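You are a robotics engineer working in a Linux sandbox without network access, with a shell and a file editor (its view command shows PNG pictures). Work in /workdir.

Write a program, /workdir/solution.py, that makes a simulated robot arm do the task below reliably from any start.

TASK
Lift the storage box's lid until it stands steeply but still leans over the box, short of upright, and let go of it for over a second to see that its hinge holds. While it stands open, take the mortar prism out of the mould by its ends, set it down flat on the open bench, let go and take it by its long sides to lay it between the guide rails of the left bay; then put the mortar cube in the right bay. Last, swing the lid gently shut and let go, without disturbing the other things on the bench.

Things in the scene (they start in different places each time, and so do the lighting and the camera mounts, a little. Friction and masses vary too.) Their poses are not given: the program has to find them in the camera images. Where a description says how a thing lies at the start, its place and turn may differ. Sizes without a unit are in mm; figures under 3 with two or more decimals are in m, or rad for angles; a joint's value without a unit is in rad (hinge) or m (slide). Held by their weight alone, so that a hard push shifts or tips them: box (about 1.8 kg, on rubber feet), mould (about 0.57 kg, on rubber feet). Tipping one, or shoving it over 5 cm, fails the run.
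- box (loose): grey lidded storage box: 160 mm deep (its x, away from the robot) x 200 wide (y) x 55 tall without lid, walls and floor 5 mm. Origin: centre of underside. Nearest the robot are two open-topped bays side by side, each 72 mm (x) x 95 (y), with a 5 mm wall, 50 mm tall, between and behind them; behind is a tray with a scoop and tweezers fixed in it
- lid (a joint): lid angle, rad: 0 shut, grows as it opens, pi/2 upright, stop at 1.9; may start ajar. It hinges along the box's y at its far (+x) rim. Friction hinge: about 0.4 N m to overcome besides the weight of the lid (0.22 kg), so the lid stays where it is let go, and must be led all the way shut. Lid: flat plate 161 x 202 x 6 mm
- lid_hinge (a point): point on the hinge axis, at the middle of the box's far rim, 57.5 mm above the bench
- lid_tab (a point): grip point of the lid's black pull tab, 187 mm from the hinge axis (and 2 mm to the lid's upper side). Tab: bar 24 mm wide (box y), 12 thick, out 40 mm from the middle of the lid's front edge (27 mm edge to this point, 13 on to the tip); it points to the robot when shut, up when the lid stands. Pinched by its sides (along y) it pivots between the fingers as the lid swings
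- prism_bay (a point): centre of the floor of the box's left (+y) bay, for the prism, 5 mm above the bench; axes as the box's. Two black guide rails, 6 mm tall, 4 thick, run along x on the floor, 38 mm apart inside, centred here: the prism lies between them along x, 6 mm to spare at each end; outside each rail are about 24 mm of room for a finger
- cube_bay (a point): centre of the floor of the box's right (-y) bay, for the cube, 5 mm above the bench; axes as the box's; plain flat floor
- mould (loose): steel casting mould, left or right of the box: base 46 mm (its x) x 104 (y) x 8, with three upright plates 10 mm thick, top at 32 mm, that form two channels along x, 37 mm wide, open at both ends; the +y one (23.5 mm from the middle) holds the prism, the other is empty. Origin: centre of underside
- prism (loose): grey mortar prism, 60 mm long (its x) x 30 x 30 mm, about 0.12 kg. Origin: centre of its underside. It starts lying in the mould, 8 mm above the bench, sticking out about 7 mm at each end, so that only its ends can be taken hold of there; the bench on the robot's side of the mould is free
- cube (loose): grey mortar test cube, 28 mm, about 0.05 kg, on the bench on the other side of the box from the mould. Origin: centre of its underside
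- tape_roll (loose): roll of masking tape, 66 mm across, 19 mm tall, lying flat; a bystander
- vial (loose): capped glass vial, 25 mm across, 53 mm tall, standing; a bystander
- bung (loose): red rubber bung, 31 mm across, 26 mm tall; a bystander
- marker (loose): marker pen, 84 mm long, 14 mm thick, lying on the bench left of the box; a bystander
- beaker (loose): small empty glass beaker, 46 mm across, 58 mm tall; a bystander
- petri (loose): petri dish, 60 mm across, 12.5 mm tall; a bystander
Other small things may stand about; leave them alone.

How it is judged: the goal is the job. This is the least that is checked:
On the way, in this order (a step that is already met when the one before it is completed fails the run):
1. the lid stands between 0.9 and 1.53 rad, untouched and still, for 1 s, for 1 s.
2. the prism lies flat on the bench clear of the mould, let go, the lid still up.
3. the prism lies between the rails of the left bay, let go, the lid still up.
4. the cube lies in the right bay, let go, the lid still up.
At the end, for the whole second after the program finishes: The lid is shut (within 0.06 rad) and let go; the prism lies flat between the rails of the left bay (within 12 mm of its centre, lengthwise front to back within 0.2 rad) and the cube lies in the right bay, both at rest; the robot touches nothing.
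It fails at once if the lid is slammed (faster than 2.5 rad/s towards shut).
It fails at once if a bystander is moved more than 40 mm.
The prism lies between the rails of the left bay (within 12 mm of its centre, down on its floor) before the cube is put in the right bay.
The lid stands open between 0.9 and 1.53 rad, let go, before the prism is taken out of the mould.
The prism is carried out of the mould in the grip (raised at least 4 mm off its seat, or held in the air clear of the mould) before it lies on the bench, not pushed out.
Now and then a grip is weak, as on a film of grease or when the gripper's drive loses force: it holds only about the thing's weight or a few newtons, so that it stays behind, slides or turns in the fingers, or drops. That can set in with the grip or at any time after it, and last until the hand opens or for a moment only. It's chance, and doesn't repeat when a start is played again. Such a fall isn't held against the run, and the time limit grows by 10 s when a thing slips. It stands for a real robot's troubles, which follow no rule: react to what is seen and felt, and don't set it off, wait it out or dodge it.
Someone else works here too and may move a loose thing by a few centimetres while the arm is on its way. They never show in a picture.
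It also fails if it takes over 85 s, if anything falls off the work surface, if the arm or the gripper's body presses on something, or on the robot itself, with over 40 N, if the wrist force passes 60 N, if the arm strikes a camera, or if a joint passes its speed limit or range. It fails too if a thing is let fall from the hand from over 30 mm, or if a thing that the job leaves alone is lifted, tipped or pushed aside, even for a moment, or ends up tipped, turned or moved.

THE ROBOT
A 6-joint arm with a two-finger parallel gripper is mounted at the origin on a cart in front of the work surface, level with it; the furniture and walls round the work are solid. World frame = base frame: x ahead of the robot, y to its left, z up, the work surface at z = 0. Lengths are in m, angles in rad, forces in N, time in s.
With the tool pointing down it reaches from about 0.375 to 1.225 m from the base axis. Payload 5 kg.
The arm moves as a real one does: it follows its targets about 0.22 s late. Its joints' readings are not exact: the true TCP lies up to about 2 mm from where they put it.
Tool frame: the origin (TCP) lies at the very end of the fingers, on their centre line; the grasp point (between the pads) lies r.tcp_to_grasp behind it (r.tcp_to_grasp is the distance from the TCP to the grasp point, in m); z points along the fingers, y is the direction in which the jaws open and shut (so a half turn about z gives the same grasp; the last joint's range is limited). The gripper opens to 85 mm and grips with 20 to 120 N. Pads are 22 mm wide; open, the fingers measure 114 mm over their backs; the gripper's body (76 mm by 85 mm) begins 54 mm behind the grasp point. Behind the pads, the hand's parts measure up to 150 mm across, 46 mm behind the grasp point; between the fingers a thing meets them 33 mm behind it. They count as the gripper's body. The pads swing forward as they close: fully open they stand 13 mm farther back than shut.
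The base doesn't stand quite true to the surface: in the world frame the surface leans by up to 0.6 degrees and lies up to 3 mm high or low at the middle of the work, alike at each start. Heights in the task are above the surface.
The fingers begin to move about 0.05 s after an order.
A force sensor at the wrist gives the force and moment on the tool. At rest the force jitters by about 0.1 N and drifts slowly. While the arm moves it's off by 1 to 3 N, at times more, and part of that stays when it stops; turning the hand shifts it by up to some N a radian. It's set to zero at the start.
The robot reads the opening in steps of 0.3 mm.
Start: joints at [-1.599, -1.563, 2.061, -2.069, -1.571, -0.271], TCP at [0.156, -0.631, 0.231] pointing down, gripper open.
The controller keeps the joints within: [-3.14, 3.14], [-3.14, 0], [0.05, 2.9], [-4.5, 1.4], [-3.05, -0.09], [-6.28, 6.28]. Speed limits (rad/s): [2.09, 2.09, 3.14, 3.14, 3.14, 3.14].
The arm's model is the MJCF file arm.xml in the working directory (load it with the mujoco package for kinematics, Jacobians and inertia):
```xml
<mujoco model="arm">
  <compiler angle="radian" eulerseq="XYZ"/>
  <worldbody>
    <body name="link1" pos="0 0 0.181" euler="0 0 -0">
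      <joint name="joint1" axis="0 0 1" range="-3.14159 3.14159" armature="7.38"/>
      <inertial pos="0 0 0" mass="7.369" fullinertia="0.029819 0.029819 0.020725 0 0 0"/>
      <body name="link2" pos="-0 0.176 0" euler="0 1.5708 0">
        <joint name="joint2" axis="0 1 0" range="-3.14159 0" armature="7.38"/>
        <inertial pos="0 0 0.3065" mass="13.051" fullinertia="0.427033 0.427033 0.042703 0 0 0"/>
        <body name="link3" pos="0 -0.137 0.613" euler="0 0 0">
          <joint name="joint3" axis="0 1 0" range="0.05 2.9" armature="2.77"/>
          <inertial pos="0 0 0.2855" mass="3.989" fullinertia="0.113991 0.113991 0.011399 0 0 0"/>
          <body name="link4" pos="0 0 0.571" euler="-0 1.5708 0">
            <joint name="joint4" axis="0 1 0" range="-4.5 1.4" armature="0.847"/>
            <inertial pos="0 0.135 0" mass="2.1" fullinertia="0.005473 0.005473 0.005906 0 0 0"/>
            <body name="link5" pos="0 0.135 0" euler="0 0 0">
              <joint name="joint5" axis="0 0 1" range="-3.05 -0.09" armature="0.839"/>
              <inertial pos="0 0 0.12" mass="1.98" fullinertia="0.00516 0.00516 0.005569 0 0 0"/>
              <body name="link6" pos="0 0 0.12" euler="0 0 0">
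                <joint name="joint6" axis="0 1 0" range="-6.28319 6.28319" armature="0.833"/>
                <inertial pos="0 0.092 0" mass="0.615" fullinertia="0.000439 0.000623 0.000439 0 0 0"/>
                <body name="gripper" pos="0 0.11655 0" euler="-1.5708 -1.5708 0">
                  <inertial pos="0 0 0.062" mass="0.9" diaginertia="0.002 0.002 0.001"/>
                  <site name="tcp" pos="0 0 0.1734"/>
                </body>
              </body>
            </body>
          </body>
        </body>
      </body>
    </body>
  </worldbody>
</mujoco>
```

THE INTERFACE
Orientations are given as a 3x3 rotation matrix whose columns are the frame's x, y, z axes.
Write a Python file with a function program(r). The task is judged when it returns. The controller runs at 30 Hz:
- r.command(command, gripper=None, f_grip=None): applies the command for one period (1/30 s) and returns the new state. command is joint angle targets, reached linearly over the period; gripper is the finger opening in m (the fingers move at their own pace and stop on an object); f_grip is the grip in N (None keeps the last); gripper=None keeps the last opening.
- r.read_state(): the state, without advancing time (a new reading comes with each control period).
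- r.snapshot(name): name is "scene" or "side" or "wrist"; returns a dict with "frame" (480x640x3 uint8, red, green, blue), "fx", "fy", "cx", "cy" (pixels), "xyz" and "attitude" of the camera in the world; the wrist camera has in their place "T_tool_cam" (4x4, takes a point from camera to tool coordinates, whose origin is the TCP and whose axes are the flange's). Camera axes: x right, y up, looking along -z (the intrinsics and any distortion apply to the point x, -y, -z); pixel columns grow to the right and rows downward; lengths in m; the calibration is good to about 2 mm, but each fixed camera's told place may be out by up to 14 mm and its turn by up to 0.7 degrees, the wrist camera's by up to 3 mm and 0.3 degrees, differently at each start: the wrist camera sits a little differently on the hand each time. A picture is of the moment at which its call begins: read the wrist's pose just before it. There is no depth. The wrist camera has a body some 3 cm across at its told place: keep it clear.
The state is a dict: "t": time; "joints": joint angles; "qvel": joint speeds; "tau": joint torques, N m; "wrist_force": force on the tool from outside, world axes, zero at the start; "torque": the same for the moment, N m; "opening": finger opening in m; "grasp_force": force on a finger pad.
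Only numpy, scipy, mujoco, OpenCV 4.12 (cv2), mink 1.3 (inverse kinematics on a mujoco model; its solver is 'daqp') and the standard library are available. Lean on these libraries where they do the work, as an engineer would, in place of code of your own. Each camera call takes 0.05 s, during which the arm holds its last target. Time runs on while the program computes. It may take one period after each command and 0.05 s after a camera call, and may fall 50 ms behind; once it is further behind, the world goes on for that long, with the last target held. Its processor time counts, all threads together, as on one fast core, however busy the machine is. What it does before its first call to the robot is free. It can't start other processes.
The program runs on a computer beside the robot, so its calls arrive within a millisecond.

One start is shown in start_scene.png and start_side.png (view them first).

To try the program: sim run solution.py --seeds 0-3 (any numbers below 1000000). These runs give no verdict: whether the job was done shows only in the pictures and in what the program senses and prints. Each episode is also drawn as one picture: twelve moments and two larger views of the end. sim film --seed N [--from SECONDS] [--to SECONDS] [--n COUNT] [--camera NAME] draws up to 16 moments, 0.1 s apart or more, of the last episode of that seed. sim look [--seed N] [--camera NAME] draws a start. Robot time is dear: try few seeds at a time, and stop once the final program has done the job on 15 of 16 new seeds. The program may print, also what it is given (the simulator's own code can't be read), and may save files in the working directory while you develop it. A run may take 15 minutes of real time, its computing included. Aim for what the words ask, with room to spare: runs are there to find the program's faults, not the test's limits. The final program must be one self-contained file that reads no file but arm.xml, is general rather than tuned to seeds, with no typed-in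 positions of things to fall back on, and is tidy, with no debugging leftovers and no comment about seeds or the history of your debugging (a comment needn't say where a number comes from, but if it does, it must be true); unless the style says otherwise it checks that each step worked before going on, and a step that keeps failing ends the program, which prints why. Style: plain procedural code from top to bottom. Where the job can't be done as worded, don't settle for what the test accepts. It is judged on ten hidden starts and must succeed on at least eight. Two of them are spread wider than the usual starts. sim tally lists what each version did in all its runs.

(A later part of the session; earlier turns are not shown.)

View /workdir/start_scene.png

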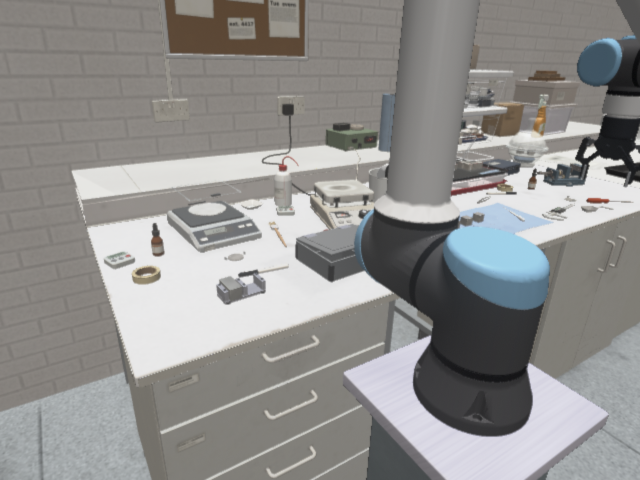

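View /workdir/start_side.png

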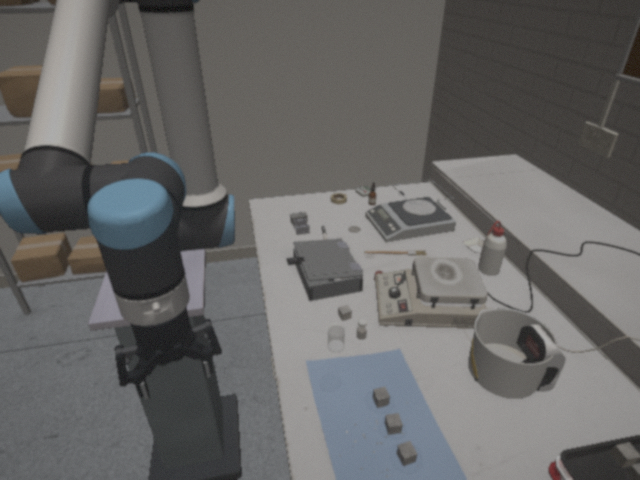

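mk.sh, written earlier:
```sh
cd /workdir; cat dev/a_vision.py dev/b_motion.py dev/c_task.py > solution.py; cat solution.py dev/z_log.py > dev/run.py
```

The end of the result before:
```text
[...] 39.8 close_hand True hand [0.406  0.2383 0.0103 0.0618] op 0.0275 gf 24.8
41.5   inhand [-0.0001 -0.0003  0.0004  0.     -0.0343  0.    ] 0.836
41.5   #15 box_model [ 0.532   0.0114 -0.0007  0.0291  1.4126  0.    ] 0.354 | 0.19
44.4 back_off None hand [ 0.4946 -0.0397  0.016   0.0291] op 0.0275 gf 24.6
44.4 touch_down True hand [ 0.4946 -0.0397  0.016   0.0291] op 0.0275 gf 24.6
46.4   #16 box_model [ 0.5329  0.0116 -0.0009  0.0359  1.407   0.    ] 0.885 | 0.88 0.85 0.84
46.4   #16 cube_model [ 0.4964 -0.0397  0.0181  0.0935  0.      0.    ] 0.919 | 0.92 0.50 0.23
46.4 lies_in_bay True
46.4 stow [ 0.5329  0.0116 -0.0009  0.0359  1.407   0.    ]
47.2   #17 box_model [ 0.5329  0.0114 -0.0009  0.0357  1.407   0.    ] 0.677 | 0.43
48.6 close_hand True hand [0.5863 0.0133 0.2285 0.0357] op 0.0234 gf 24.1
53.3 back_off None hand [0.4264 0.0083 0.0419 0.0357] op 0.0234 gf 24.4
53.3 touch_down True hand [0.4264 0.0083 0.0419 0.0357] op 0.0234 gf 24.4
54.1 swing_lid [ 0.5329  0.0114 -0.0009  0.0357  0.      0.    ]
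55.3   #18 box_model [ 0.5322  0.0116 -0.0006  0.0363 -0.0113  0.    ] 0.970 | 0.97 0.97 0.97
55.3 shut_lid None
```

```bash
cd /workdir; cat > dev/pk.py <<'E'
import sys,pickle,glob,numpy as np
from scipy.ndimage import median_filter
for f in ([f'data/r_{a}.pkl' for a in sys.argv[1:]] or sorted(glob.glob('data/r_*.pkl'))):
    T=np.array(pickle.load(open(f,'rb'))['ticks']);F=T[:,9:12]-median_filter(T[:,9:12],(41,1));n=np.linalg.norm(F,axis=1);o=[]
    while n.max()>9:
        i=n.argmax();o.append((round(float(T[i,0]),1),int(n[i])));n[max(0,i-15):i+15]=0
    print(f[7:11],sorted(o))
E
python dev/pk.py; python dev/tr.py 2b42 36.9,42.7,5 49.6,51.8,2; python dev/show.py 2b42 5 10 9 13 15 16
```

View /workdir/data/m.png

View /workdir/pics/film_14_2.png

```text
25f9 [(22.3, 31), (31.1, 17), (42.9, 17), (51.8, 37)]
2b42 [(21.8, 22), (30.4, 27), (42.4, 21), (51.4, 41)]
34b8 [(20.6, 10), (23.9, 42), (43.7, 21), (48.0, 12), (52.6, 39)]
caf6 [(24.3, 38), (33.1, 20), (44.1, 20), (53.2, 39)]

36.93 cz 9.6 m 463.8 -283.8 9.6 y-0.73 F 3.1 -13.7 0.7 op 28.1 gf 0.8
37.10 cz 9.6 m 463.9 -283.9 9.8 y-0.73 F 1.7 -15.6 2.7 op 27.5 gf 25.1
37.27 cz 20.1 m 463.7 -283.7 11.2 y-0.73 F 1.9 -15.9 -1.3 op 27.5 gf 24.7
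37.43 cz 55.0 m 463.6 -283.6 31.6 y-0.73 F 2.0 -15.9 -1.9 op 27.5 gf 24.7
37.60 cz 79.2 m 464.1 -284.0 65.0 y-0.73 F 1.4 -15.8 -0.4 op 27.5 gf 24.7
37.77 cz 80.8 m 464.5 -277.7 79.5 y-0.71 F 1.4 -17.9 0.0 op 27.5 gf 24.7
37.93 cz 80.8 m 466.2 -246.2 80.8 y-0.65 F 1.2 -17.4 0.9 op 27.5 gf 24.7
38.10 cz 80.8 m 469.9 -185.1 80.9 y-0.52 F 3.9 -16.4 1.9 op 27.5 gf 24.7
38.27 cz 80.8 m 474.4 -106.7 80.8 y-0.36 F 3.5 -12.1 -1.6 op 27.5 gf 24.7
38.43 cz 80.8 m 478.2 -32.1 80.8 y-0.20 F 5.3 -13.8 -0.0 op 27.5 gf 24.7
38.60 cz 80.8 m 480.5 19.8 80.7 y-0.09 F 4.8 -10.5 -1.9 op 27.5 gf 24.7
38.77 cz 80.8 m 481.3 41.2 80.7 y-0.05 F 6.2 -10.9 -0.7 op 27.8 gf 16.8
38.93 cz 80.8 m 481.4 44.4 80.7 y-0.04 F 6.0 -11.5 -0.8 op 27.8 gf 14.6
39.23 cz 80.8 m 481.4 44.6 80.7 y-0.04 F 5.6 -11.4 -0.6 op 27.8 gf 14.6
39.39 cz 80.8 m 481.0 44.8 80.7 y-0.04 F 5.9 -11.3 -0.4 op 27.8 gf 14.6
39.56 cz 76.3 m 480.6 45.0 79.9 y-0.04 F 6.1 -11.5 -0.2 op 27.8 gf 14.6
39.73 cz 60.1 m 480.7 45.0 71.2 y-0.04 F 6.4 -11.9 0.6 op 27.8 gf 14.6
39.89 cz 39.6 m 480.6 45.1 52.8 y-0.04 F 6.1 -12.5 0.0 op 27.8 gf 14.6
40.06 cz 26.7 m 480.5 45.1 34.6 y-0.04 F 5.3 -11.3 -1.6 op 27.8 gf 14.6
40.23 cz 24.8 m 480.3 45.1 26.0 y-0.04 F 5.5 -11.7 -0.8 op 27.8 gf 14.6
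40.39 cz 24.8 m 480.4 45.1 24.8 y-0.04 F 5.6 -11.7 -0.4 op 27.8 gf 14.6
40.56 cz 23.3 m 480.5 45.1 24.2 y-0.04 F 6.0 -11.7 -0.3 op 27.8 gf 14.6
40.73 cz 21.8 m 480.5 45.1 22.7 y-0.04 F 5.7 -11.6 -0.1 op 27.8 gf 14.6
40.89 cz 20.3 m 480.5 45.1 21.2 y-0.04 F 5.3 -11.2 -0.2 op 27.8 gf 14.6
41.06 cz 18.8 m 480.5 45.1 19.7 y-0.04 F 5.4 -11.7 -0.4 op 27.8 gf 14.6
41.23 cz 17.3 m 480.5 45.1 18.2 y-0.04 F 5.9 -11.6 -0.4 op 27.8 gf 14.6
41.39 cz 15.8 m 480.5 45.1 16.7 y-0.04 F 6.1 -11.6 -0.4 op 27.8 gf 14.6
41.56 cz 14.3 m 480.6 45.1 15.3 y-0.04 F 5.7 -11.3 1.4 op 27.8 gf 14.6
41.73 cz 12.8 m 480.6 45.1 13.8 y-0.04 F 5.5 -11.5 1.0 op 27.8 gf 14.6
41.89 cz 11.3 m 480.6 45.1 12.3 y-0.04 F 5.5 -11.4 1.3 op 27.8 gf 14.6
42.06 cz 9.8 m 480.6 45.1 10.8 y-0.04 F 6.1 -11.7 1.1 op 27.8 gf 14.6
42.23 cz 8.3 m 480.6 45.1 9.3 y-0.04 F 6.3 -11.5 1.1 op 27.8 gf 14.6
42.39 cz 8.4 m 480.9 45.0 8.1 y-0.04 F 0.9 -10.9 22.2 op 27.8 gf 29.6
42.56 cz 8.4 m 480.6 45.1 8.4 y-0.04 F 5.6 -11.7 -0.3 op 27.8 gf 26.7

49.63 cz 66.5 m 418.3 98.0 73.1 y-0.04 F 2.7 -11.5 3.5 op 23.4 gf 23.5
49.70 cz 63.4 m 417.7 98.0 69.1 y-0.04 F 2.7 -12.0 3.9 op 23.4 gf 23.5
49.77 cz 60.9 m 417.2 98.1 65.7 y-0.04 F 2.3 -12.0 3.6 op 23.4 gf 23.5
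49.83 cz 58.9 m 416.8 98.1 62.7 y-0.04 F 2.5 -11.5 3.3 op 23.4 gf 23.5
49.90 cz 57.5 m 416.6 98.1 60.4 y-0.04 F 2.5 -11.4 3.1 op 23.4 gf 23.5
49.97 cz 56.9 m 416.4 98.1 58.6 y-0.04 F 2.5 -11.3 3.0 op 23.4 gf 23.4
50.03 cz 56.8 m 416.3 98.1 57.5 y-0.04 F 3.0 -10.9 3.1 op 23.4 gf 23.4
50.10 cz 56.8 m 416.2 98.1 57.0 y-0.04 F 3.0 -10.9 3.1 op 23.4 gf 23.4
50.17 cz 56.8 m 416.2 98.1 56.8 y-0.04 F 2.6 -11.0 3.0 op 23.4 gf 23.4
50.23 cz 55.8 m 416.2 98.1 56.7 y-0.04 F 2.0 -11.1 3.7 op 23.4 gf 23.5
50.30 cz 54.9 m 416.2 98.1 56.2 y-0.04 F 1.9 -11.3 3.0 op 23.4 gf 23.4
50.37 cz 54.0 m 416.2 98.1 55.4 y-0.04 F 1.4 -11.3 3.6 op 23.4 gf 23.5
50.43 cz 53.0 m 416.1 98.1 54.5 y-0.04 F 0.6 -11.1 3.0 op 23.4 gf 23.5
50.50 cz 52.1 m 416.0 98.1 53.5 y-0.04 F -0.0 -11.3 3.4 op 23.4 gf 23.5
50.57 cz 51.2 m 416.0 98.2 52.6 y-0.04 F 0.2 -11.2 3.0 op 23.4 gf 23.5
50.63 cz 50.2 m 416.0 98.2 51.6 y-0.04 F -0.4 -11.3 3.1 op 23.4 gf 23.5
50.70 cz 49.3 m 415.9 98.2 50.6 y-0.04 F -0.5 -11.2 3.6 op 23.4 gf 23.5
50.77 cz 48.4 m 415.9 98.2 49.7 y-0.04 F -0.5 -11.3 3.1 op 23.4 gf 23.5
50.83 cz 47.4 m 415.9 98.2 48.7 y-0.04 F -1.4 -11.2 3.4 op 23.4 gf 23.5
50.90 cz 46.5 m 415.9 98.2 47.8 y-0.04 F -1.4 -11.3 2.9 op 23.4 gf 23.5
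50.97 cz 45.6 m 415.8 98.2 46.9 y-0.04 F -1.0 -11.3 3.0 op 23.4 gf 23.5
51.03 cz 44.6 m 415.8 98.2 45.9 y-0.04 F -1.2 -11.3 3.3 op 23.4 gf 23.5
51.10 cz 43.7 m 415.8 98.2 45.0 y-0.04 F -1.2 -11.4 2.5 op 23.4 gf 23.5
51.17 cz 42.8 m 415.8 98.2 44.0 y-0.04 F -1.3 -11.4 2.9 op 23.4 gf 23.5
51.23 cz 41.8 m 415.8 98.2 43.1 y-0.04 F -0.9 -10.9 3.0 op 23.4 gf 23.5
51.30 cz 40.9 m 415.8 98.2 42.2 y-0.04 F -0.9 -10.9 3.5 op 23.4 gf 23.5
51.37 cz 42.1 m 416.0 98.2 41.4 y-0.04 F -15.1 -9.6 34.2 op 23.4 gf 27.3
51.43 cz 42.1 m 415.9 98.2 41.5 y-0.04 F -13.5 -9.7 25.3 op 23.4 gf 26.2
51.50 cz 42.1 m 415.9 98.2 41.8 y-0.04 F -6.7 -10.4 13.5 op 23.4 gf 24.8
51.57 cz 42.1 m 415.9 98.2 41.9 y-0.04 F -4.6 -10.4 10.4 op 23.4 gf 24.5
51.63 cz 42.1 m 415.9 98.2 41.9 y-0.04 F 5.4 -11.1 -0.5 op 24.9 gf 0.0
51.70 cz 42.1 m 416.3 98.1 42.1 y-0.04 F 5.7 -11.8 0.1 op 34.3 gf 0.0
51.77 cz 42.1 m 416.3 98.1 42.1 y-0.04 F 5.7 -11.7 -0.1 op 44.1 gf 0.0
```

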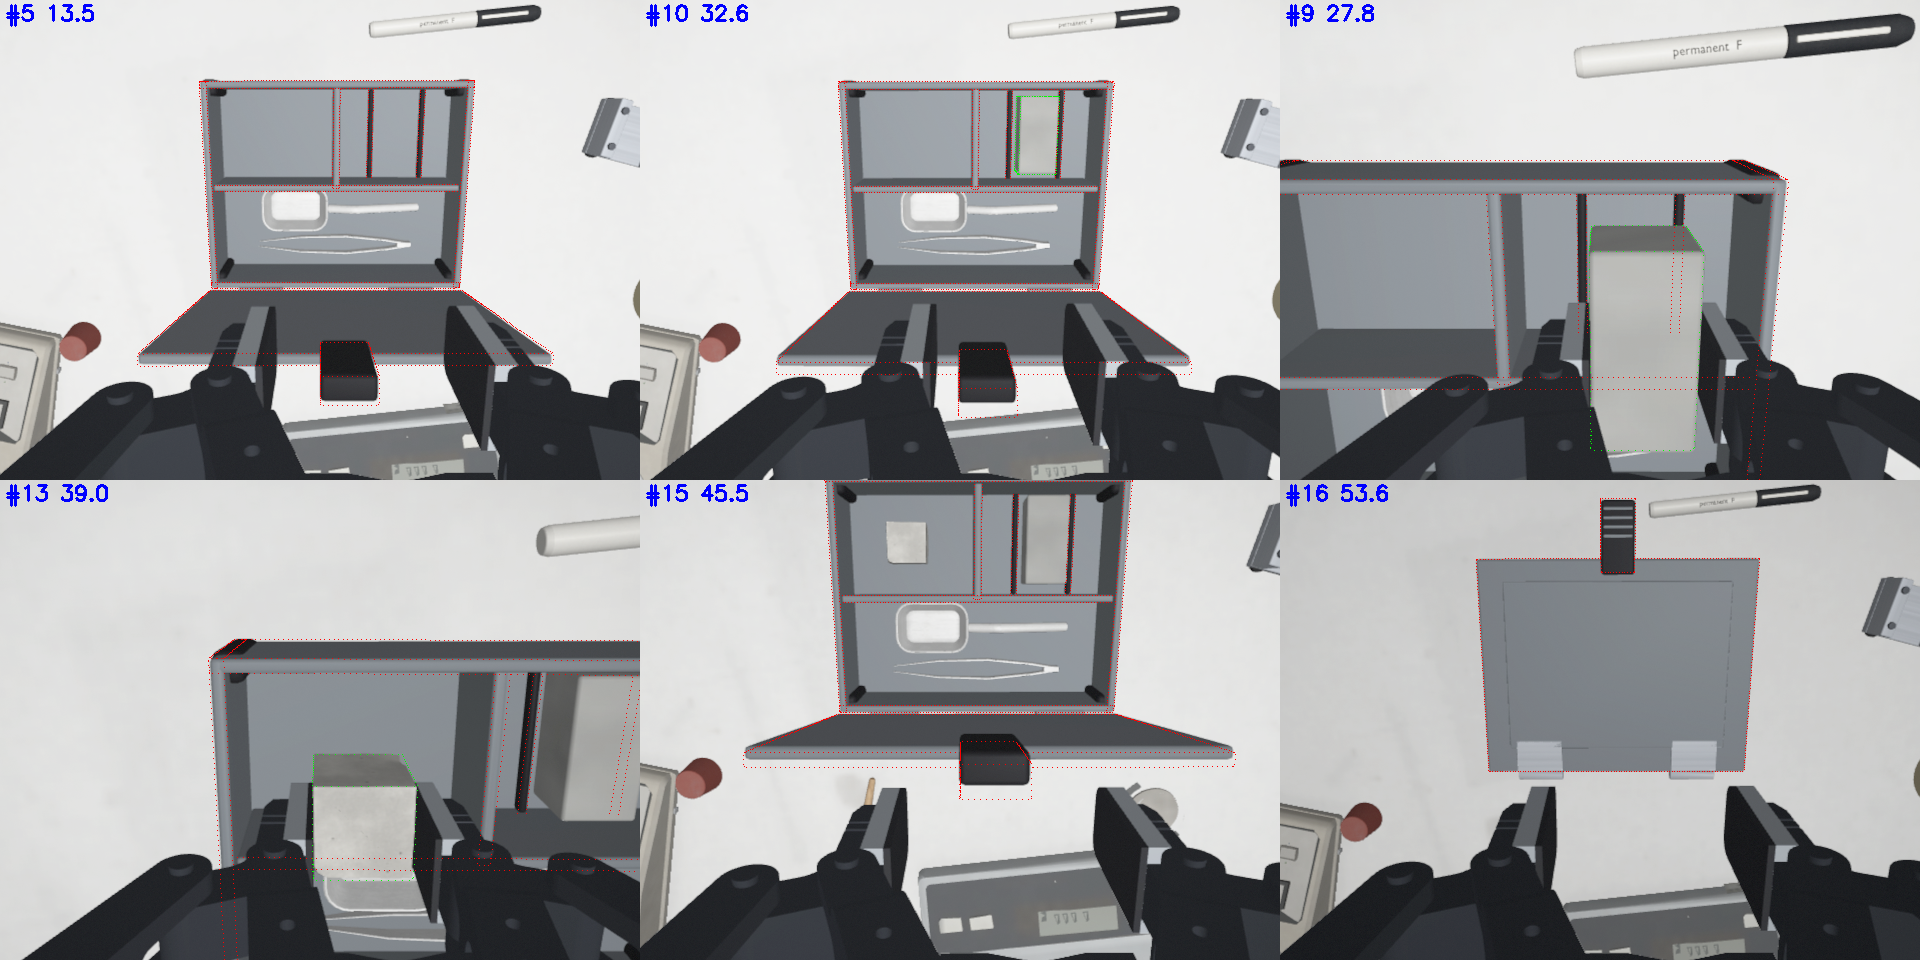

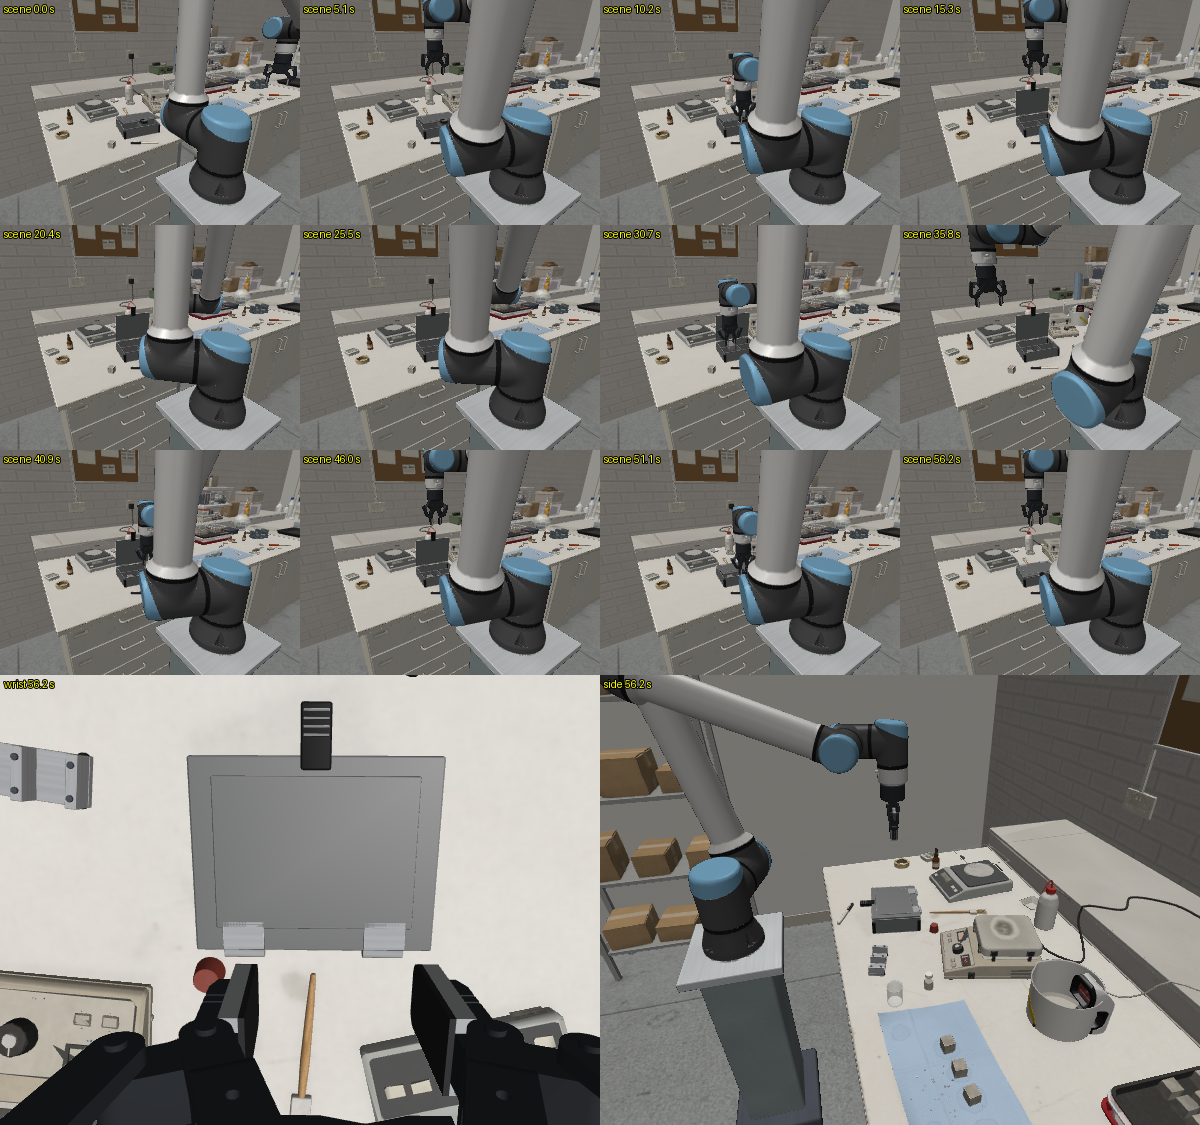

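```bash
cd /workdir; cat > dev/t6.py <<'E'
from t1 import *
import re
S=[]
for n in('25f9','2b42','34b8','caf6'):
    L=pickle.load(open(f'data/r_{n}.pkl','rb'))
    for t in L['txt']:
        m=re.search(r'#(\d+) box_model \[(.*?)\]',t)
        if m:
            b=np.array(m[2].split(),float);v=make_view(*L['shots'][int(m[1])][0])
            if v.eye[2]>.35:S.append((v,b))
S=S[::2]+S[7::8]
def mk(g):
    def m(b):
        lid=level_frame(b)@frame([g[0]/1e3,0,.0575],pitch=b[4]);h=g[0]
        return [block(lid,(g[1]-h,g[2]-h),(-g[7],g[7]),(g[3]-g[8],g[3]+g[8])),block(lid,(g[4]-h,g[5]-h),(-11.8,11.8),(g[6]-5.7,g[6]+5.7))]+box_model(b)[2:]
    return m
for g in [(82,-80.5,80.5,2,-120,-71,2,101,3),(84,-80.5,80.5,1,-120,-71,1,100.7,2.7),(83,-80.5,80.5,1,-120,-71,1,100.7,2.7),(85,-80.5,80.5,.5,-120,-71,.5,100.7,2.7),(83,-80.5,80.5,2,-120,-71,2,100.5,2.7),(82,-80,80,2,-120,-71,2,100.3,2.6),(84,-80.3,80.3,1.5,-120,-71,1.5,100.5,2.6)]:
    F=[[refine(v,mk(g),b+[0,0,0,0,d,0],[.02,.02,.003,.2,.2,0]) for d in(.015,-.015,-.045)] for v,b in S]
    th=np.array([[f[0][4] for f in x] for x in F]);B=[max(x,key=lambda f:f[1]) for x in F];q=np.array([f[1] for f in B]);t=np.array([f[0][4] for f in B])
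    print(g,'open',q[t>1].mean().round(3),'low',q[t<1].mean().round(3),'spread',np.ptp(th,axis=1).mean().round(4),t.round(3))
E
OMP_NUM_THREADS=1 python dev/t6.py
```

```text
(82, -80.5, 80.5, 2, -120, -71, 2, 101, 3) open 0.887 low 0.901 spread 0.0344 [ 0.117  1.399  1.416  1.399  0.193  1.389  1.389  1.391  0.135  0.165  1.381  1.411 -0.012  0.142  1.39   1.39   1.391 -0.011 -0.01   1.382  1.39 ]
(84, -80.5, 80.5, 1, -120, -71, 1, 100.7, 2.7) open 0.837 low 0.895 spread 0.038 [ 0.123  1.39   1.39   1.393  0.199  1.382  1.381  1.382  0.166  0.172  1.373  1.373 -0.002  0.15   1.382  1.382  1.386 -0.    -0.001  1.375  1.382]
(83, -80.5, 80.5, 1, -120, -71, 1, 100.7, 2.7) open 0.904 low 0.897 spread 0.0393 [ 0.123  1.397  1.396  1.398  0.199  1.388  1.388  1.39   0.166  0.172  1.381  1.38  -0.002  0.15   1.389  1.388  1.391 -0.001 -0.001  1.382  1.389]
(85, -80.5, 80.5, 0.5, -120, -71, 0.5, 100.7, 2.7) open 0.823 low 0.898 spread 0.037 [ 0.124  1.386  1.384  1.386  0.2    1.377  1.377  1.377  0.182  0.172  1.369  1.368 -0.001  0.151  1.377  1.377  1.378  0.001  0.001  1.371  1.377]
(83, -80.5, 80.5, 2, -120, -71, 2, 100.5, 2.7) open 0.84 low 0.886 spread 0.0326 [ 0.121  1.392  1.391  1.397  0.198  1.383  1.383  1.382  0.176  0.173  1.375  1.374 -0.     0.152  1.384  1.383  1.389  0.004  0.004  1.375  1.384]
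(82, -80, 80, 2, -120, -71, 2, 100.3, 2.6) open 0.909 low 0.897 spread 0.0333 [ 0.113  1.399  1.398  1.399  0.205  1.39   1.39   1.39   0.171  0.173  1.383  1.382 -0.003  0.142  1.391  1.391  1.392 -0.005 -0.003  1.383  1.391]
(84, -80.3, 80.3, 1.5, -120, -71, 1.5, 100.5, 2.6) open 0.823 low 0.888 spread 0.0312 [ 0.119  1.387  1.386  1.387  0.203  1.378  1.377  1.378  0.158  0.179  1.37   1.369 -0.002  0.146  1.379  1.378  1.381 -0.001 -0.     1.371  1.378]
```

```bash
cd /workdir; python - <<'E'
import sys;sys.path.insert(0,'dev');from ed import rep
rep('a','(-162.5, -1.5), (-101, 101), (-1, 5)','(-162, -2), (-100.3, 100.3), (-0.6, 4.6)')
rep('a','(-202, -153), (-12, 12), (-4, 8)','(-202, -153), (-11.8, 11.8), (-3.7, 7.7)')
rep('a','''def box_model(box):
''','''def box_model(box):
    """Lid and tab (a little undersize for their rounded edges), walls, dividers, rails, floor."""
''')
rep('a','''    fits = [refine(view, model, pose, slack, hiding) for pose in propose(view, model, guesses, reach, step, count, list(hiding))]
''','''    poses = propose(view, model, guesses, reach, step, count, list(hiding))
    fits = [refine(view, model, pose, slack, hiding) for pose in poses]
''')
s=open('dev/b_motion.py').read()
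rep('b',s[s.index('def touch_down'):s.index('def at_height')],'''def touch_down(bot, expected, beyond, force):
    """Creep down, slowest near the expected height, until something pushes back or it is well past."""
    rest = felt(bot, 3)
    while bot.hand[2] > expected - beyond and not lost_hold(bot):
        speed = np.interp(bot.hand[2] - expected, [0.001, 0.003], [0.005, 0.011])
        tick(bot, bot.hand - [0, 0, speed * PERIOD, 0])
        if felt(bot, 1)[2] - rest[2] > force:
            back_off(bot)
            return


''')
rep('b',s[s.index('def close_hand'):s.index('def look')],'''def close_hand(bot, width, squeeze):
    """Close the fingers, a second time if the grip feels weak; returns whether they hold that width."""
    for attempt in range(2):
        if attempt:
            open_hand(bot, width + 0.008)
        bot.opening, bot.squeeze = 0.0, squeeze
        readings = []
        while len(readings) < 8 or (np.ptp(readings[-5:]) > 0.0004 and len(readings) < 45):
            tick(bot, bot.hand)
            readings.append(bot.state["opening"])
        if bot.state["grasp_force"] > 0.7 * squeeze:
            break
    bot.held_width = width
    return abs(readings[-1] - width) < 0.004


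''')
s=open('dev/c_task.py').read()
rep('c',s[s.index('def survey'):s.index('def beside')],'''def survey(bot):
    """Find the box and the mould in one picture from high over the bench."""
    move(bot, np.array([0.45, 0.0, 0.60, 0.0]))
    view = look(bot)
    ahead = np.array([view.eye[0] + 0.18, view.eye[1], 0, 0, 0, 0])
    box, quality = locate(view, box_model, varied(ahead, np.arange(-0.8, 0.81, 0.1), (0.0, 0.2, 0.45)),
                          (0.18, 0.27), 0.009, [0.02, 0.02, 0.003, 0.2, 0.2, 0])[0]
    if quality < GOOD_BOX:
        raise RuntimeError("the box is not to be seen")
    for turn in (0.9, 3.1):
        fits = [find_mould(view, beside(box, side), 0.18, turn, 0.004) for side in (1, -1)]
        mould, quality = max(fits, key=lambda fit: fit[1])
        if quality > GOOD_MOULD + 0.08:
            break
    if quality < GOOD_MOULD:
        raise RuntimeError("the mould is not to be seen")
    return SimpleNamespace(box=box, mould=mould)


''')
rep('c',s[s.index('def recheck_box'):s.index('def shifted')],'''def recheck_box(view, box):
    """The box's place in a close view, in case it has been moved; None if it is not recognised."""
    slack = [0.02, 0.02, 0, 0.2, 0, 0]
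    unmoved, unmoved_quality = refine(view, box_model, box, slack)
    found, quality = locate(view, box_model, varied(box, np.arange(-0.2, 0.21, 0.04)), (0.045, 0.045), 0.003, slack)[0]
    if max(quality, unmoved_quality) < 0.5 * GOOD_BOX:
        return None
    return found if quality > unmoved_quality + 0.05 else unmoved


''')
rep('c','''    bot.opening, bot.held_width = FULL_OPENING, None
''','''    bot.opening = FULL_OPENING
''')
rep('c','min(start, 0.06)','min(start, 0.025)');rep('c','box[4] < 0.07:','box[4] < 0.03:')
rep('c','touch_down(bot, bot.hand[2] - 0.028, 0.014, 7.0)','touch_down(bot, bot.hand[2] - 0.005, 0.014, 5.0)')
s=open('dev/c_task.py').read()
rep('c',s[s.index('def plain_top'):s.index('def find_brick')],'''def looks_like_mortar(view, brick, pose):
    """Whether a brick's top at that pose is plain and grey, and lies among things that are grey too."""
    (T, half), = brick.model(pose)
    patch = np.zeros_like(view.free)
    for label, scale in ((2, [2.2, 2.2, 1]), (1, [0.75, 0.7, 1])):
        outline = project(view, out_of(T, CORNERS[1::2] * half * scale))
        cv2.fillConvexPoly(patch, cv2.convexHull(outline.round().astype(np.int32)), label)
    top, around = (view.log[patch * view.free == label] for label in (1, 2))
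    if len(top) < 30:
        return False
    tint = np.median(around, axis=0) - top.mean(axis=0)
    return top.mean(axis=1).std() < 0.12 and np.ptp(top.mean(axis=0)) < 0.3 and np.ptp(tint) < 0.25


''')
s=open('dev/c_task.py').read().replace('plain_top','looks_like_mortar')
s=s[:s.index('def choose_grip')]+'''def choose_grip(pose, brick, by_ends, liked_yaw, obstacles, room):
    """Of the grips that fit a brick, the one with most space: hand pose, opening and that space."""
    width = brick.size[0 if by_ends else 1]
    height = pose[2] - brick.size[2] / 2 + GRIP_HEIGHT - tip_setback(width)
    yaws = pose[3] + by_ends * np.pi / 2 + brick.symmetry * np.arange(-4, 5)
    options = []
    for spare, rise in ((0.025, 0.0), (0.016, 0.0), (0.008, 0.0), (0.008, 0.006)):
        points = hand_points(width + spare)
        fingers = edge_points(finger_model(np.eye(4), width + spare)[:4], 0.008)[0]
        for yaw in yaws[np.abs(yaws) < YAW_RANGE]:
            hand = np.r_[pose[:2], height + rise, yaw]
            space = min(0.02, clearance([hand + [0, 0, dz, 0] for dz in (0, 0.015, 0.03, 0.06)], points, obstacles))
            seen_space = min(space, 0.7 * room(out_of(tool_frame(hand), fingers)).min()) if room else space
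            merit = min(seen_space, spare / 2) + 0.5 * seen_space + 2 * min(space, 0.004) - 0.3 * rise
            options.append((merit - 0.002 * abs(yaw - liked_yaw), hand, width + spare, space))
    return max(options, key=lambda option: option[0])[1:]


def gap_to(blocks, points):
    """Level distance from each point to the nearest of the blocks."""
    return np.min([np.linalg.norm(np.maximum(np.abs(into(T, points)) - half, 0)[..., :2], axis=-1)
                   for T, half in blocks], axis=0)


def in_mould(scene, prism):
    offset = into(level_frame(scene.mould), prism[:3])
    return abs(offset[0]) < 0.03 and abs(offset[1]) < 0.04 and offset[2] < 0.034


def on_open_bench(scene, prism):
    outline = edge_points(prism_model(prism), 0.01)[0]
    flat = prism[2] - scene.box[2] < 0.021 and np.abs(prism[4:]).max() < 0.12
    return flat and gap_to(mould_model(scene.mould), outline).min() > 0.025 and gap_to(box_model(scene.box), prism[:3]) > 0


def pick_up(bot, scene, brick, pose, room, by_ends=False):
    """Check a brick's place from close above and grip it; returns its centre in the hand's level frame, or None."""
    seated = brick is PRISM and in_mould(scene, pose)
    # Gripping by the ends, the camera is best on the side away from the box.
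    liked_yaw = -0.5 * np.sign(pose[1] - scene.box[1]) if by_ends else scene.box[3]
    for _ in range(TRIES):
        grip, bot.opening, space = choose_grip(pose, brick, by_ends, liked_yaw, fixtures(scene), room)
        travel(bot, scene.box, grip + [0, 0, 0.045 if space > 0.008 else 0.06, 0], grip[2] + 0.065)
        view, expected = look(bot), pose
        if seated:
            mould, quality = find_mould(view, scene.mould, 0.05, 0.4, 0.002)
            if quality > GOOD_MOULD:
                centre = out_of(level_frame(mould), into(level_frame(scene.mould), pose[:3]))
                pose, scene.mould = np.r_[centre, (pose + mould - scene.mould)[3:]], mould
        pose = recheck_brick(view, brick, pose, fixtures(scene), 0.012 if seated else 0.045)
        if pose is None:
            return None
        if shifted(pose, expected):
            continue
        grip = np.r_[pose[:2], grip[2], grip[3] + pose[3] - expected[3]]
        opening = bot.opening
        open_hand(bot, opening)
        if (move(bot, grip, pace=0.5 if space > 0.002 else 0.12, force_limit=6.0)
                and close_hand(bot, brick.size[0 if by_ends else 1], SQUEEZE)):
            return into(level_frame(grip), np.r_[pose[:2], expected[2]])
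        let_go(bot, opening)
        return None
    return None


def check_hold(view, bot, brick, held, across=False):
    """See how a brick now sits in the hand, and mask it out of the view; returns its centre and tilt."""
    hand = measured_hand(bot)
    guess = np.r_[out_of(level_frame(hand), held), hand[3] + across * np.pi / 2, 0, 0]
    slack = [0.005, 0.005, 0.003, 0] + ([0, 0.2] if across else [0.2, 0])
    pose, quality = refine(view, brick.model, guess, slack, radii=(16, 10, 6, 3))
    if quality < 0.7:
        starts = [guess - [0, 0, drop, 0, 0, 0] + tilt * np.eye(6)[5 if across else 4]
                  for drop, tilt in product((0.0, 0.006, 0.012), (-0.5, -0.25, 0.0, 0.25, 0.5))]
        pose, quality = max((refine(view, brick.model, start, slack, radii=(16, 10, 6, 3)) for start in starts),
                            key=lambda fit: fit[1])
    if quality < GOOD_BRICK:
        pose = guess
    mask_out(view, brick.model(pose))
    x, _, z = into(level_frame(hand), pose[:3])
    return np.array([x, 0, z if z < held[2] - 0.004 else held[2]]), np.abs(pose[4:]).max()


def set_down(bot, hand, opening, slow_zone):
    """Lower what is held towards a hand pose until it rests, and let go; False if it is stopped well short."""
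    arrived = move(bot, at_height(hand, bot.hand[2]), hand + [0, 0, slow_zone, 0], pace=0.5, force_limit=7.0)
    if not arrived and not lost_hold(bot) and bot.hand[2] > hand[2] + 0.022:
        return False
    touch_down(bot, hand[2], 0.006, 2.0)
    let_go(bot, opening)
    return True


def free_spot(scene, room, yaw):
    """A place on the open bench before the mould, and a turn of the hand, with space to grip the prism either way."""
    near = seated_prism(scene.mould)[:2] - [0.10, 0]
    spots = near + np.array(list(product(np.arange(-0.14, 0.141, 0.007), repeat=2)))
    spots = np.c_[spots, np.full(len(spots), scene.mould[2])]
    local = into(level_frame(scene.box), spots)
    clear_of_lid = (np.abs(local[:, 1]) > 0.19) | (local[:, 0] < -0.06)
    spots = spots[clear_of_lid & (np.hypot(*spots.T[:2]) > NEAREST_REACH + 0.01) & (room(spots) > 0.03)
                  & (gap_to(mould_model(scene.mould), spots) > 0.06)]
    if not len(spots):
        raise RuntimeError("there is no free bench to set the prism down on")
    footprint = edge_points([block(np.eye(4), (-x, x), (-y, y), (0, 0)) for x, y in ((11, 53), (23, 38), (43, 11))], 0.011)[0]
    footprint = np.unique(footprint, axis=0)
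    bases = [mould_model(scene.mould)[-1], box_model(scene.box)[-1], box_model(scene.box)[2]]
    options = []
    for turn in np.arange(-4, 5) * np.pi / 8:
        if abs(yaw + turn) < YAW_RANGE:
            points = spots[:, None] + out_of(frame([0, 0, 0], yaw + turn), footprint)
            space = np.minimum(room(points), gap_to(bases, points)).min(axis=1)
            merit = np.minimum(space, 0.024) - 0.08 * np.linalg.norm(spots[:, :2] - near, axis=1) - 0.003 * abs(turn)
            options.append((merit.max(), spots[merit.argmax()], yaw + turn))
    return max(options, key=lambda option: option[0])[1:]


def fixtures(scene):
    return box_model(scene.box) + mould_model(scene.mould)


def find_again(bot, scene, brick):
    """Look for a brick that is not where it should be, round where the hand is; returns its pose and the room."""
    place = np.r_[bot.hand[:2], scene.box[2]]
    for offset in ([0, 0, 0], [0.07, 0.06, 0], [0.07, -0.06, 0]):
        view = view_from_above(bot, scene.box, place + offset)
        if np.hypot(*(scene.mould[:2] - place[:2])) < 0.15:
            update_mould(view, scene)
        pose = find_brick(view, brick, place, 0.15, fixtures(scene), (0.003, 0.03, 0.055))
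        if pose is not None:
            resting = place[2] + brick.size[2] / 2
            if pose[2] < resting + 0.002:
                pose = refine(view, brick.model, np.r_[pose[:2], resting, pose[3], 0, 0], [0.02, 0.02, 0, 0.2, 0, 0])[0]
            in_box = gap_to(box_model(scene.box), pose[:3]) == 0
            return pose, None if in_box else bench_room(view, brick.model(pose) + mould_model(scene.mould))
    raise RuntimeError(f"the {brick.name} is not to be found")


def update_mould(view, scene):
    mould, quality = find_mould(view, scene.mould, 0.05, 0.375, 0.003)
    if quality > GOOD_MOULD:
        scene.mould = mould


def unmould_prism(bot, scene):
    """Carry the prism from the mould to the open bench and see that it lies there; returns its pose and the room."""
    view = view_from_above(bot, scene.box, scene.mould[:2] - [0.03, 0])
    update_mould(view, scene)
    prism = seated_prism(scene.mould)
    room = bench = bench_room(view, filled_mould_model(scene.mould))
    for _ in range(TRIES):
        by_ends = in_mould(scene, prism)
        held, prism = pick_up(bot, scene, PRISM, prism, room, by_ends), None
        if held is not None:
            opening = bot.held_width + 0.016
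            spot, yaw = free_spot(scene, bench, bot.hand[3])
            laid = np.r_[spot + [0, 0, PRISM_SIZE[2] / 2], yaw + by_ends * np.pi / 2, 0, 0]
            release = np.r_[laid[:3] - [0, 0, held[2]], yaw]
            if travel(bot, scene.box, release + [0, 0, 0.044, 0], max(release[2] + 0.044, bot.hand[2] + 0.02), pace=0.7):
                seen, tilt = check_hold(look(bot), bot, PRISM, held, by_ends)
                if not set_down(bot, release + [0, 0, held[2] - seen[2], 0], opening, 0.004 + 0.02 * tilt):
                    raise RuntimeError("something is in the way of the prism on the bench")
                prism = recheck_brick(look(bot), PRISM, laid, fixtures(scene), 0.03)
            else:
                let_go(bot, opening)
        if prism is None:
            prism, room = find_again(bot, scene, PRISM)
        if on_open_bench(scene, prism):
            return prism, room
    raise RuntimeError("the prism could not be carried from the mould to the bench")


def lay_in_bay(bot, scene, brick, held):
    """Carry the held brick to its bay and set it down; returns False if it is lost on the way."""
    def over_bay(height):
        centre = np.r_[brick.bay[:2], height + brick.size[2] / 2]
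        return np.r_[out_of(level_frame(scene.box), centre - held), scene.box[3]]

    opening = brick.size[1] + 0.008
    for _ in range(TRIES):
        hover = over_bay(CARRY_HEIGHT)
        if not travel(bot, scene.box, hover, hover[2], pace=0.8):
            let_go(bot, opening)
            return False
        view = look(bot)
        held, tilt = check_hold(view, bot, brick, held)
        found = recheck_box(view, scene.box)
        if found is None or shifted(found, scene.box):
            scene.box, _ = view_box(bot, scene.box)
            continue
        scene.box = (found + scene.box) / 2
        if set_down(bot, over_bay(brick.bay[2]), opening, brick.slow_zone + 0.03 * tilt):
            return True
    raise RuntimeError(f"the {brick.name} could not be lowered into its bay")


def lies_in_bay(box, brick, pose):
    offset = into(level_frame(box), pose[:3]) - brick.bay - [0, 0, brick.size[2] / 2]
    square = brick is CUBE or (abs(wrap(pose[3] - box[3], np.pi)) < 0.16 and np.abs(pose[4:]).max() < 0.12)
    return square and (np.abs(offset[:2]) < brick.play).all() and offset[2] < 0.012


def stow(bot, scene, brick, pose, room):
    """Take a brick by its (long) sides, put it in its bay and see that it lies there."""
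    for _ in range(TRIES):
        held, pose = pick_up(bot, scene, brick, pose, room), None
        if held is not None and lay_in_bay(bot, scene, brick, held):
            scene.box, view = view_box(bot, scene.box)
            centre = out_of(level_frame(scene.box), brick.bay + [0, 0, brick.size[2] / 2])
            pose, room = recheck_brick(view, brick, np.r_[centre, scene.box[3], 0, 0], fixtures(scene), 0.03), None
        if pose is None:
            pose, room = find_again(bot, scene, brick)
        if lies_in_bay(scene.box, brick, pose):
            return
    raise RuntimeError(f"the {brick.name} could not be laid in its bay")


def find_cube(bot, scene):
    """Search the bench across the box from the mould; returns the cube's pose and the room round it."""
    middle = beside(scene.box, -np.sign(scene.mould[1] - scene.box[1]))[:3]
    for offset in ([0, 0, 0], [0.09, 0, 0], [-0.07, 0, 0]):
        view = view_from_above(bot, scene.box, middle + offset)
        cube = find_brick(view, CUBE, middle + offset, 0.18, fixtures(scene))
        if cube is not None:
            return cube, bench_room(view, cube_model(cube))
    raise RuntimeError("the cube is not to be seen")


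# ---------------------------------------------------------------- the job

def program(r):
    bot = connect(r)
    try:
        scene = survey(bot)
        scene.box = open_lid(bot, scene.box)
        stow(bot, scene, PRISM, *unmould_prism(bot, scene))
        stow(bot, scene, CUBE, *find_cube(bot, scene))
        shut_lid(bot, scene.box)
        print("Done: the prism and the cube are in their bays and the lid is shut.")
    except RuntimeError as reason:
        print("Stopped:", reason)
'''
open('dev/c_task.py','w').write(s)
rep('c','0.009, 0.0055]))','0.009, 0.0055]), slow_zone=0.008)');rep('c','0.025, 0.036]))','0.025, 0.036]), slow_zone=0.004)')
rep('b','''    for hand in trajectory(bot.hand, [bot.hand + [0, 0, 0.05, 0]], 0.8):
        tick(bot, hand)
''','''    move(bot, bot.hand + [0, 0, 0.07, 0], pace=0.85)
''')
rep('z','find_fallen find_brick','find_again find_brick');rep('z',"'find_fallen' in","'find_again' in")
E
mkdir -p data/old; mv data/r_* data/old; sh dev/mk.sh; sim run dev/run.py --seeds 4-11 | grep -v drawn; python dev/pk.py
```

```text
seed 4: ran (57.08 s, 2.4 s of it while the program computed)
  peaks (forces smoothed over 0.04 s; joint_speed as a share of its limit): {'wrist_N': 17.34, 'joint_speed': 0.69}
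  printed:
    Done: the prism and the cube are in their bays and the lid is shut.
    log c2e0 grips 5 fallen 0
seed 5: ran (56.81 s, 2.36 s of it while the program computed)
  peaks (forces smoothed over 0.04 s; joint_speed as a share of its limit): {'wrist_N': 17.79, 'joint_speed': 0.69}
  printed:
    Done: the prism and the cube are in their bays and the lid is shut.
    log 1dcf grips 5 fallen 0
seed 6: ran (57.19 s, 2.34 s of it while the program computed)
  peaks (forces smoothed over 0.04 s; joint_speed as a share of its limit): {'wrist_N': 20.41, 'joint_speed': 0.69}
  printed:
    Done: the prism and the cube are in their bays and the lid is shut.
    log 5301 grips 5 fallen 0
seed 7: ran (56.9 s, 2.28 s of it while the program computed)
  peaks (forces smoothed over 0.04 s; joint_speed as a share of its limit): {'wrist_N': 17.63, 'joint_speed': 0.69}
  printed:
    Done: the prism and the cube are in their bays and the lid is shut.
    log ff99 grips 5 fallen 0
seed 8: ran (75.03 s, 3.94 s of it while the program computed)
  peaks (forces smoothed over 0.04 s; joint_speed as a share of its limit): {'wrist_N': 18.14, 'joint_speed': 0.69}; upsets: ['box was moved 16 mm at 5.5 s']
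  printed:
    Done: the prism and the cube are in their bays and the lid is shut.
    log b007 grips 7 fallen 2
seed 9: ran (68.47 s, 4.02 s of it while the program computed)
  peaks (forces smoothed over 0.04 s; joint_speed as a share of its limit): {'wrist_N': 21.55, 'joint_speed': 0.69}; upsets: ['box was moved 22 mm at 6.2 s']
  printed:
    Done: the prism and the cube are in their bays and the lid is shut.
    log 2d95 grips 6 fallen 1
seed 10: ran (56.77 s, 2.25 s of it while the program computed)
  peaks (forces smoothed over 0.04 s; joint_speed as a share of its limit): {'wrist_N': 18.66, 'joint_speed': 0.69}
  printed:
    Done: the prism and the cube are in their bays and the lid is shut.
    log 184c grips 5 fallen 0
seed 11: ran (61.93 s, 2.55 s of it while the program computed)
  peaks (forces smoothed over 0.04 s; joint_speed as a share of its limit): {'wrist_N': 23.8, 'joint_speed': 0.69}
  printed:
    Done: the prism and the cube are in their bays and the lid is shut.
    log 5864 grips 6 fallen 1
8 run
184c [(22.8, 12), (26.9, 26), (31.1, 22), (37.9, 27), (42.8, 11), (52.9, 14)]
1dcf [(23.0, 14), (27.3, 26), (31.9, 10), (38.7, 28), (47.5, 12), (52.9, 13)]
2d95 [(38.5, 30), (50.3, 29), (54.4, 10), (59.1, 13), (64.6, 17)]
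5301 [(23.1, 12), (27.4, 28), (31.7, 10), (38.6, 24), (43.1, 10), (47.8, 10), (53.3, 16)]
5864 [(7.2, 10), (22.7, 10), (27.1, 28), (31.5, 15), (38.3, 27), (44.3, 26), (48.0, 16), (52.7, 12), (58.0, 18)]
b007 [(32.9, 19), (37.4, 31), (43.9, 31), (48.6, 14), (55.5, 27), (60.9, 10), (65.5, 13), (71.0, 14)]
c2e0 [(22.1, 13), (26.5, 27), (31.0, 9), (37.8, 27), (47.5, 13), (53.1, 14)]
ff99 [(22.2, 13), (26.5, 29), (30.9, 9), (37.7, 28), (47.5, 13), (53.0, 14)]
```

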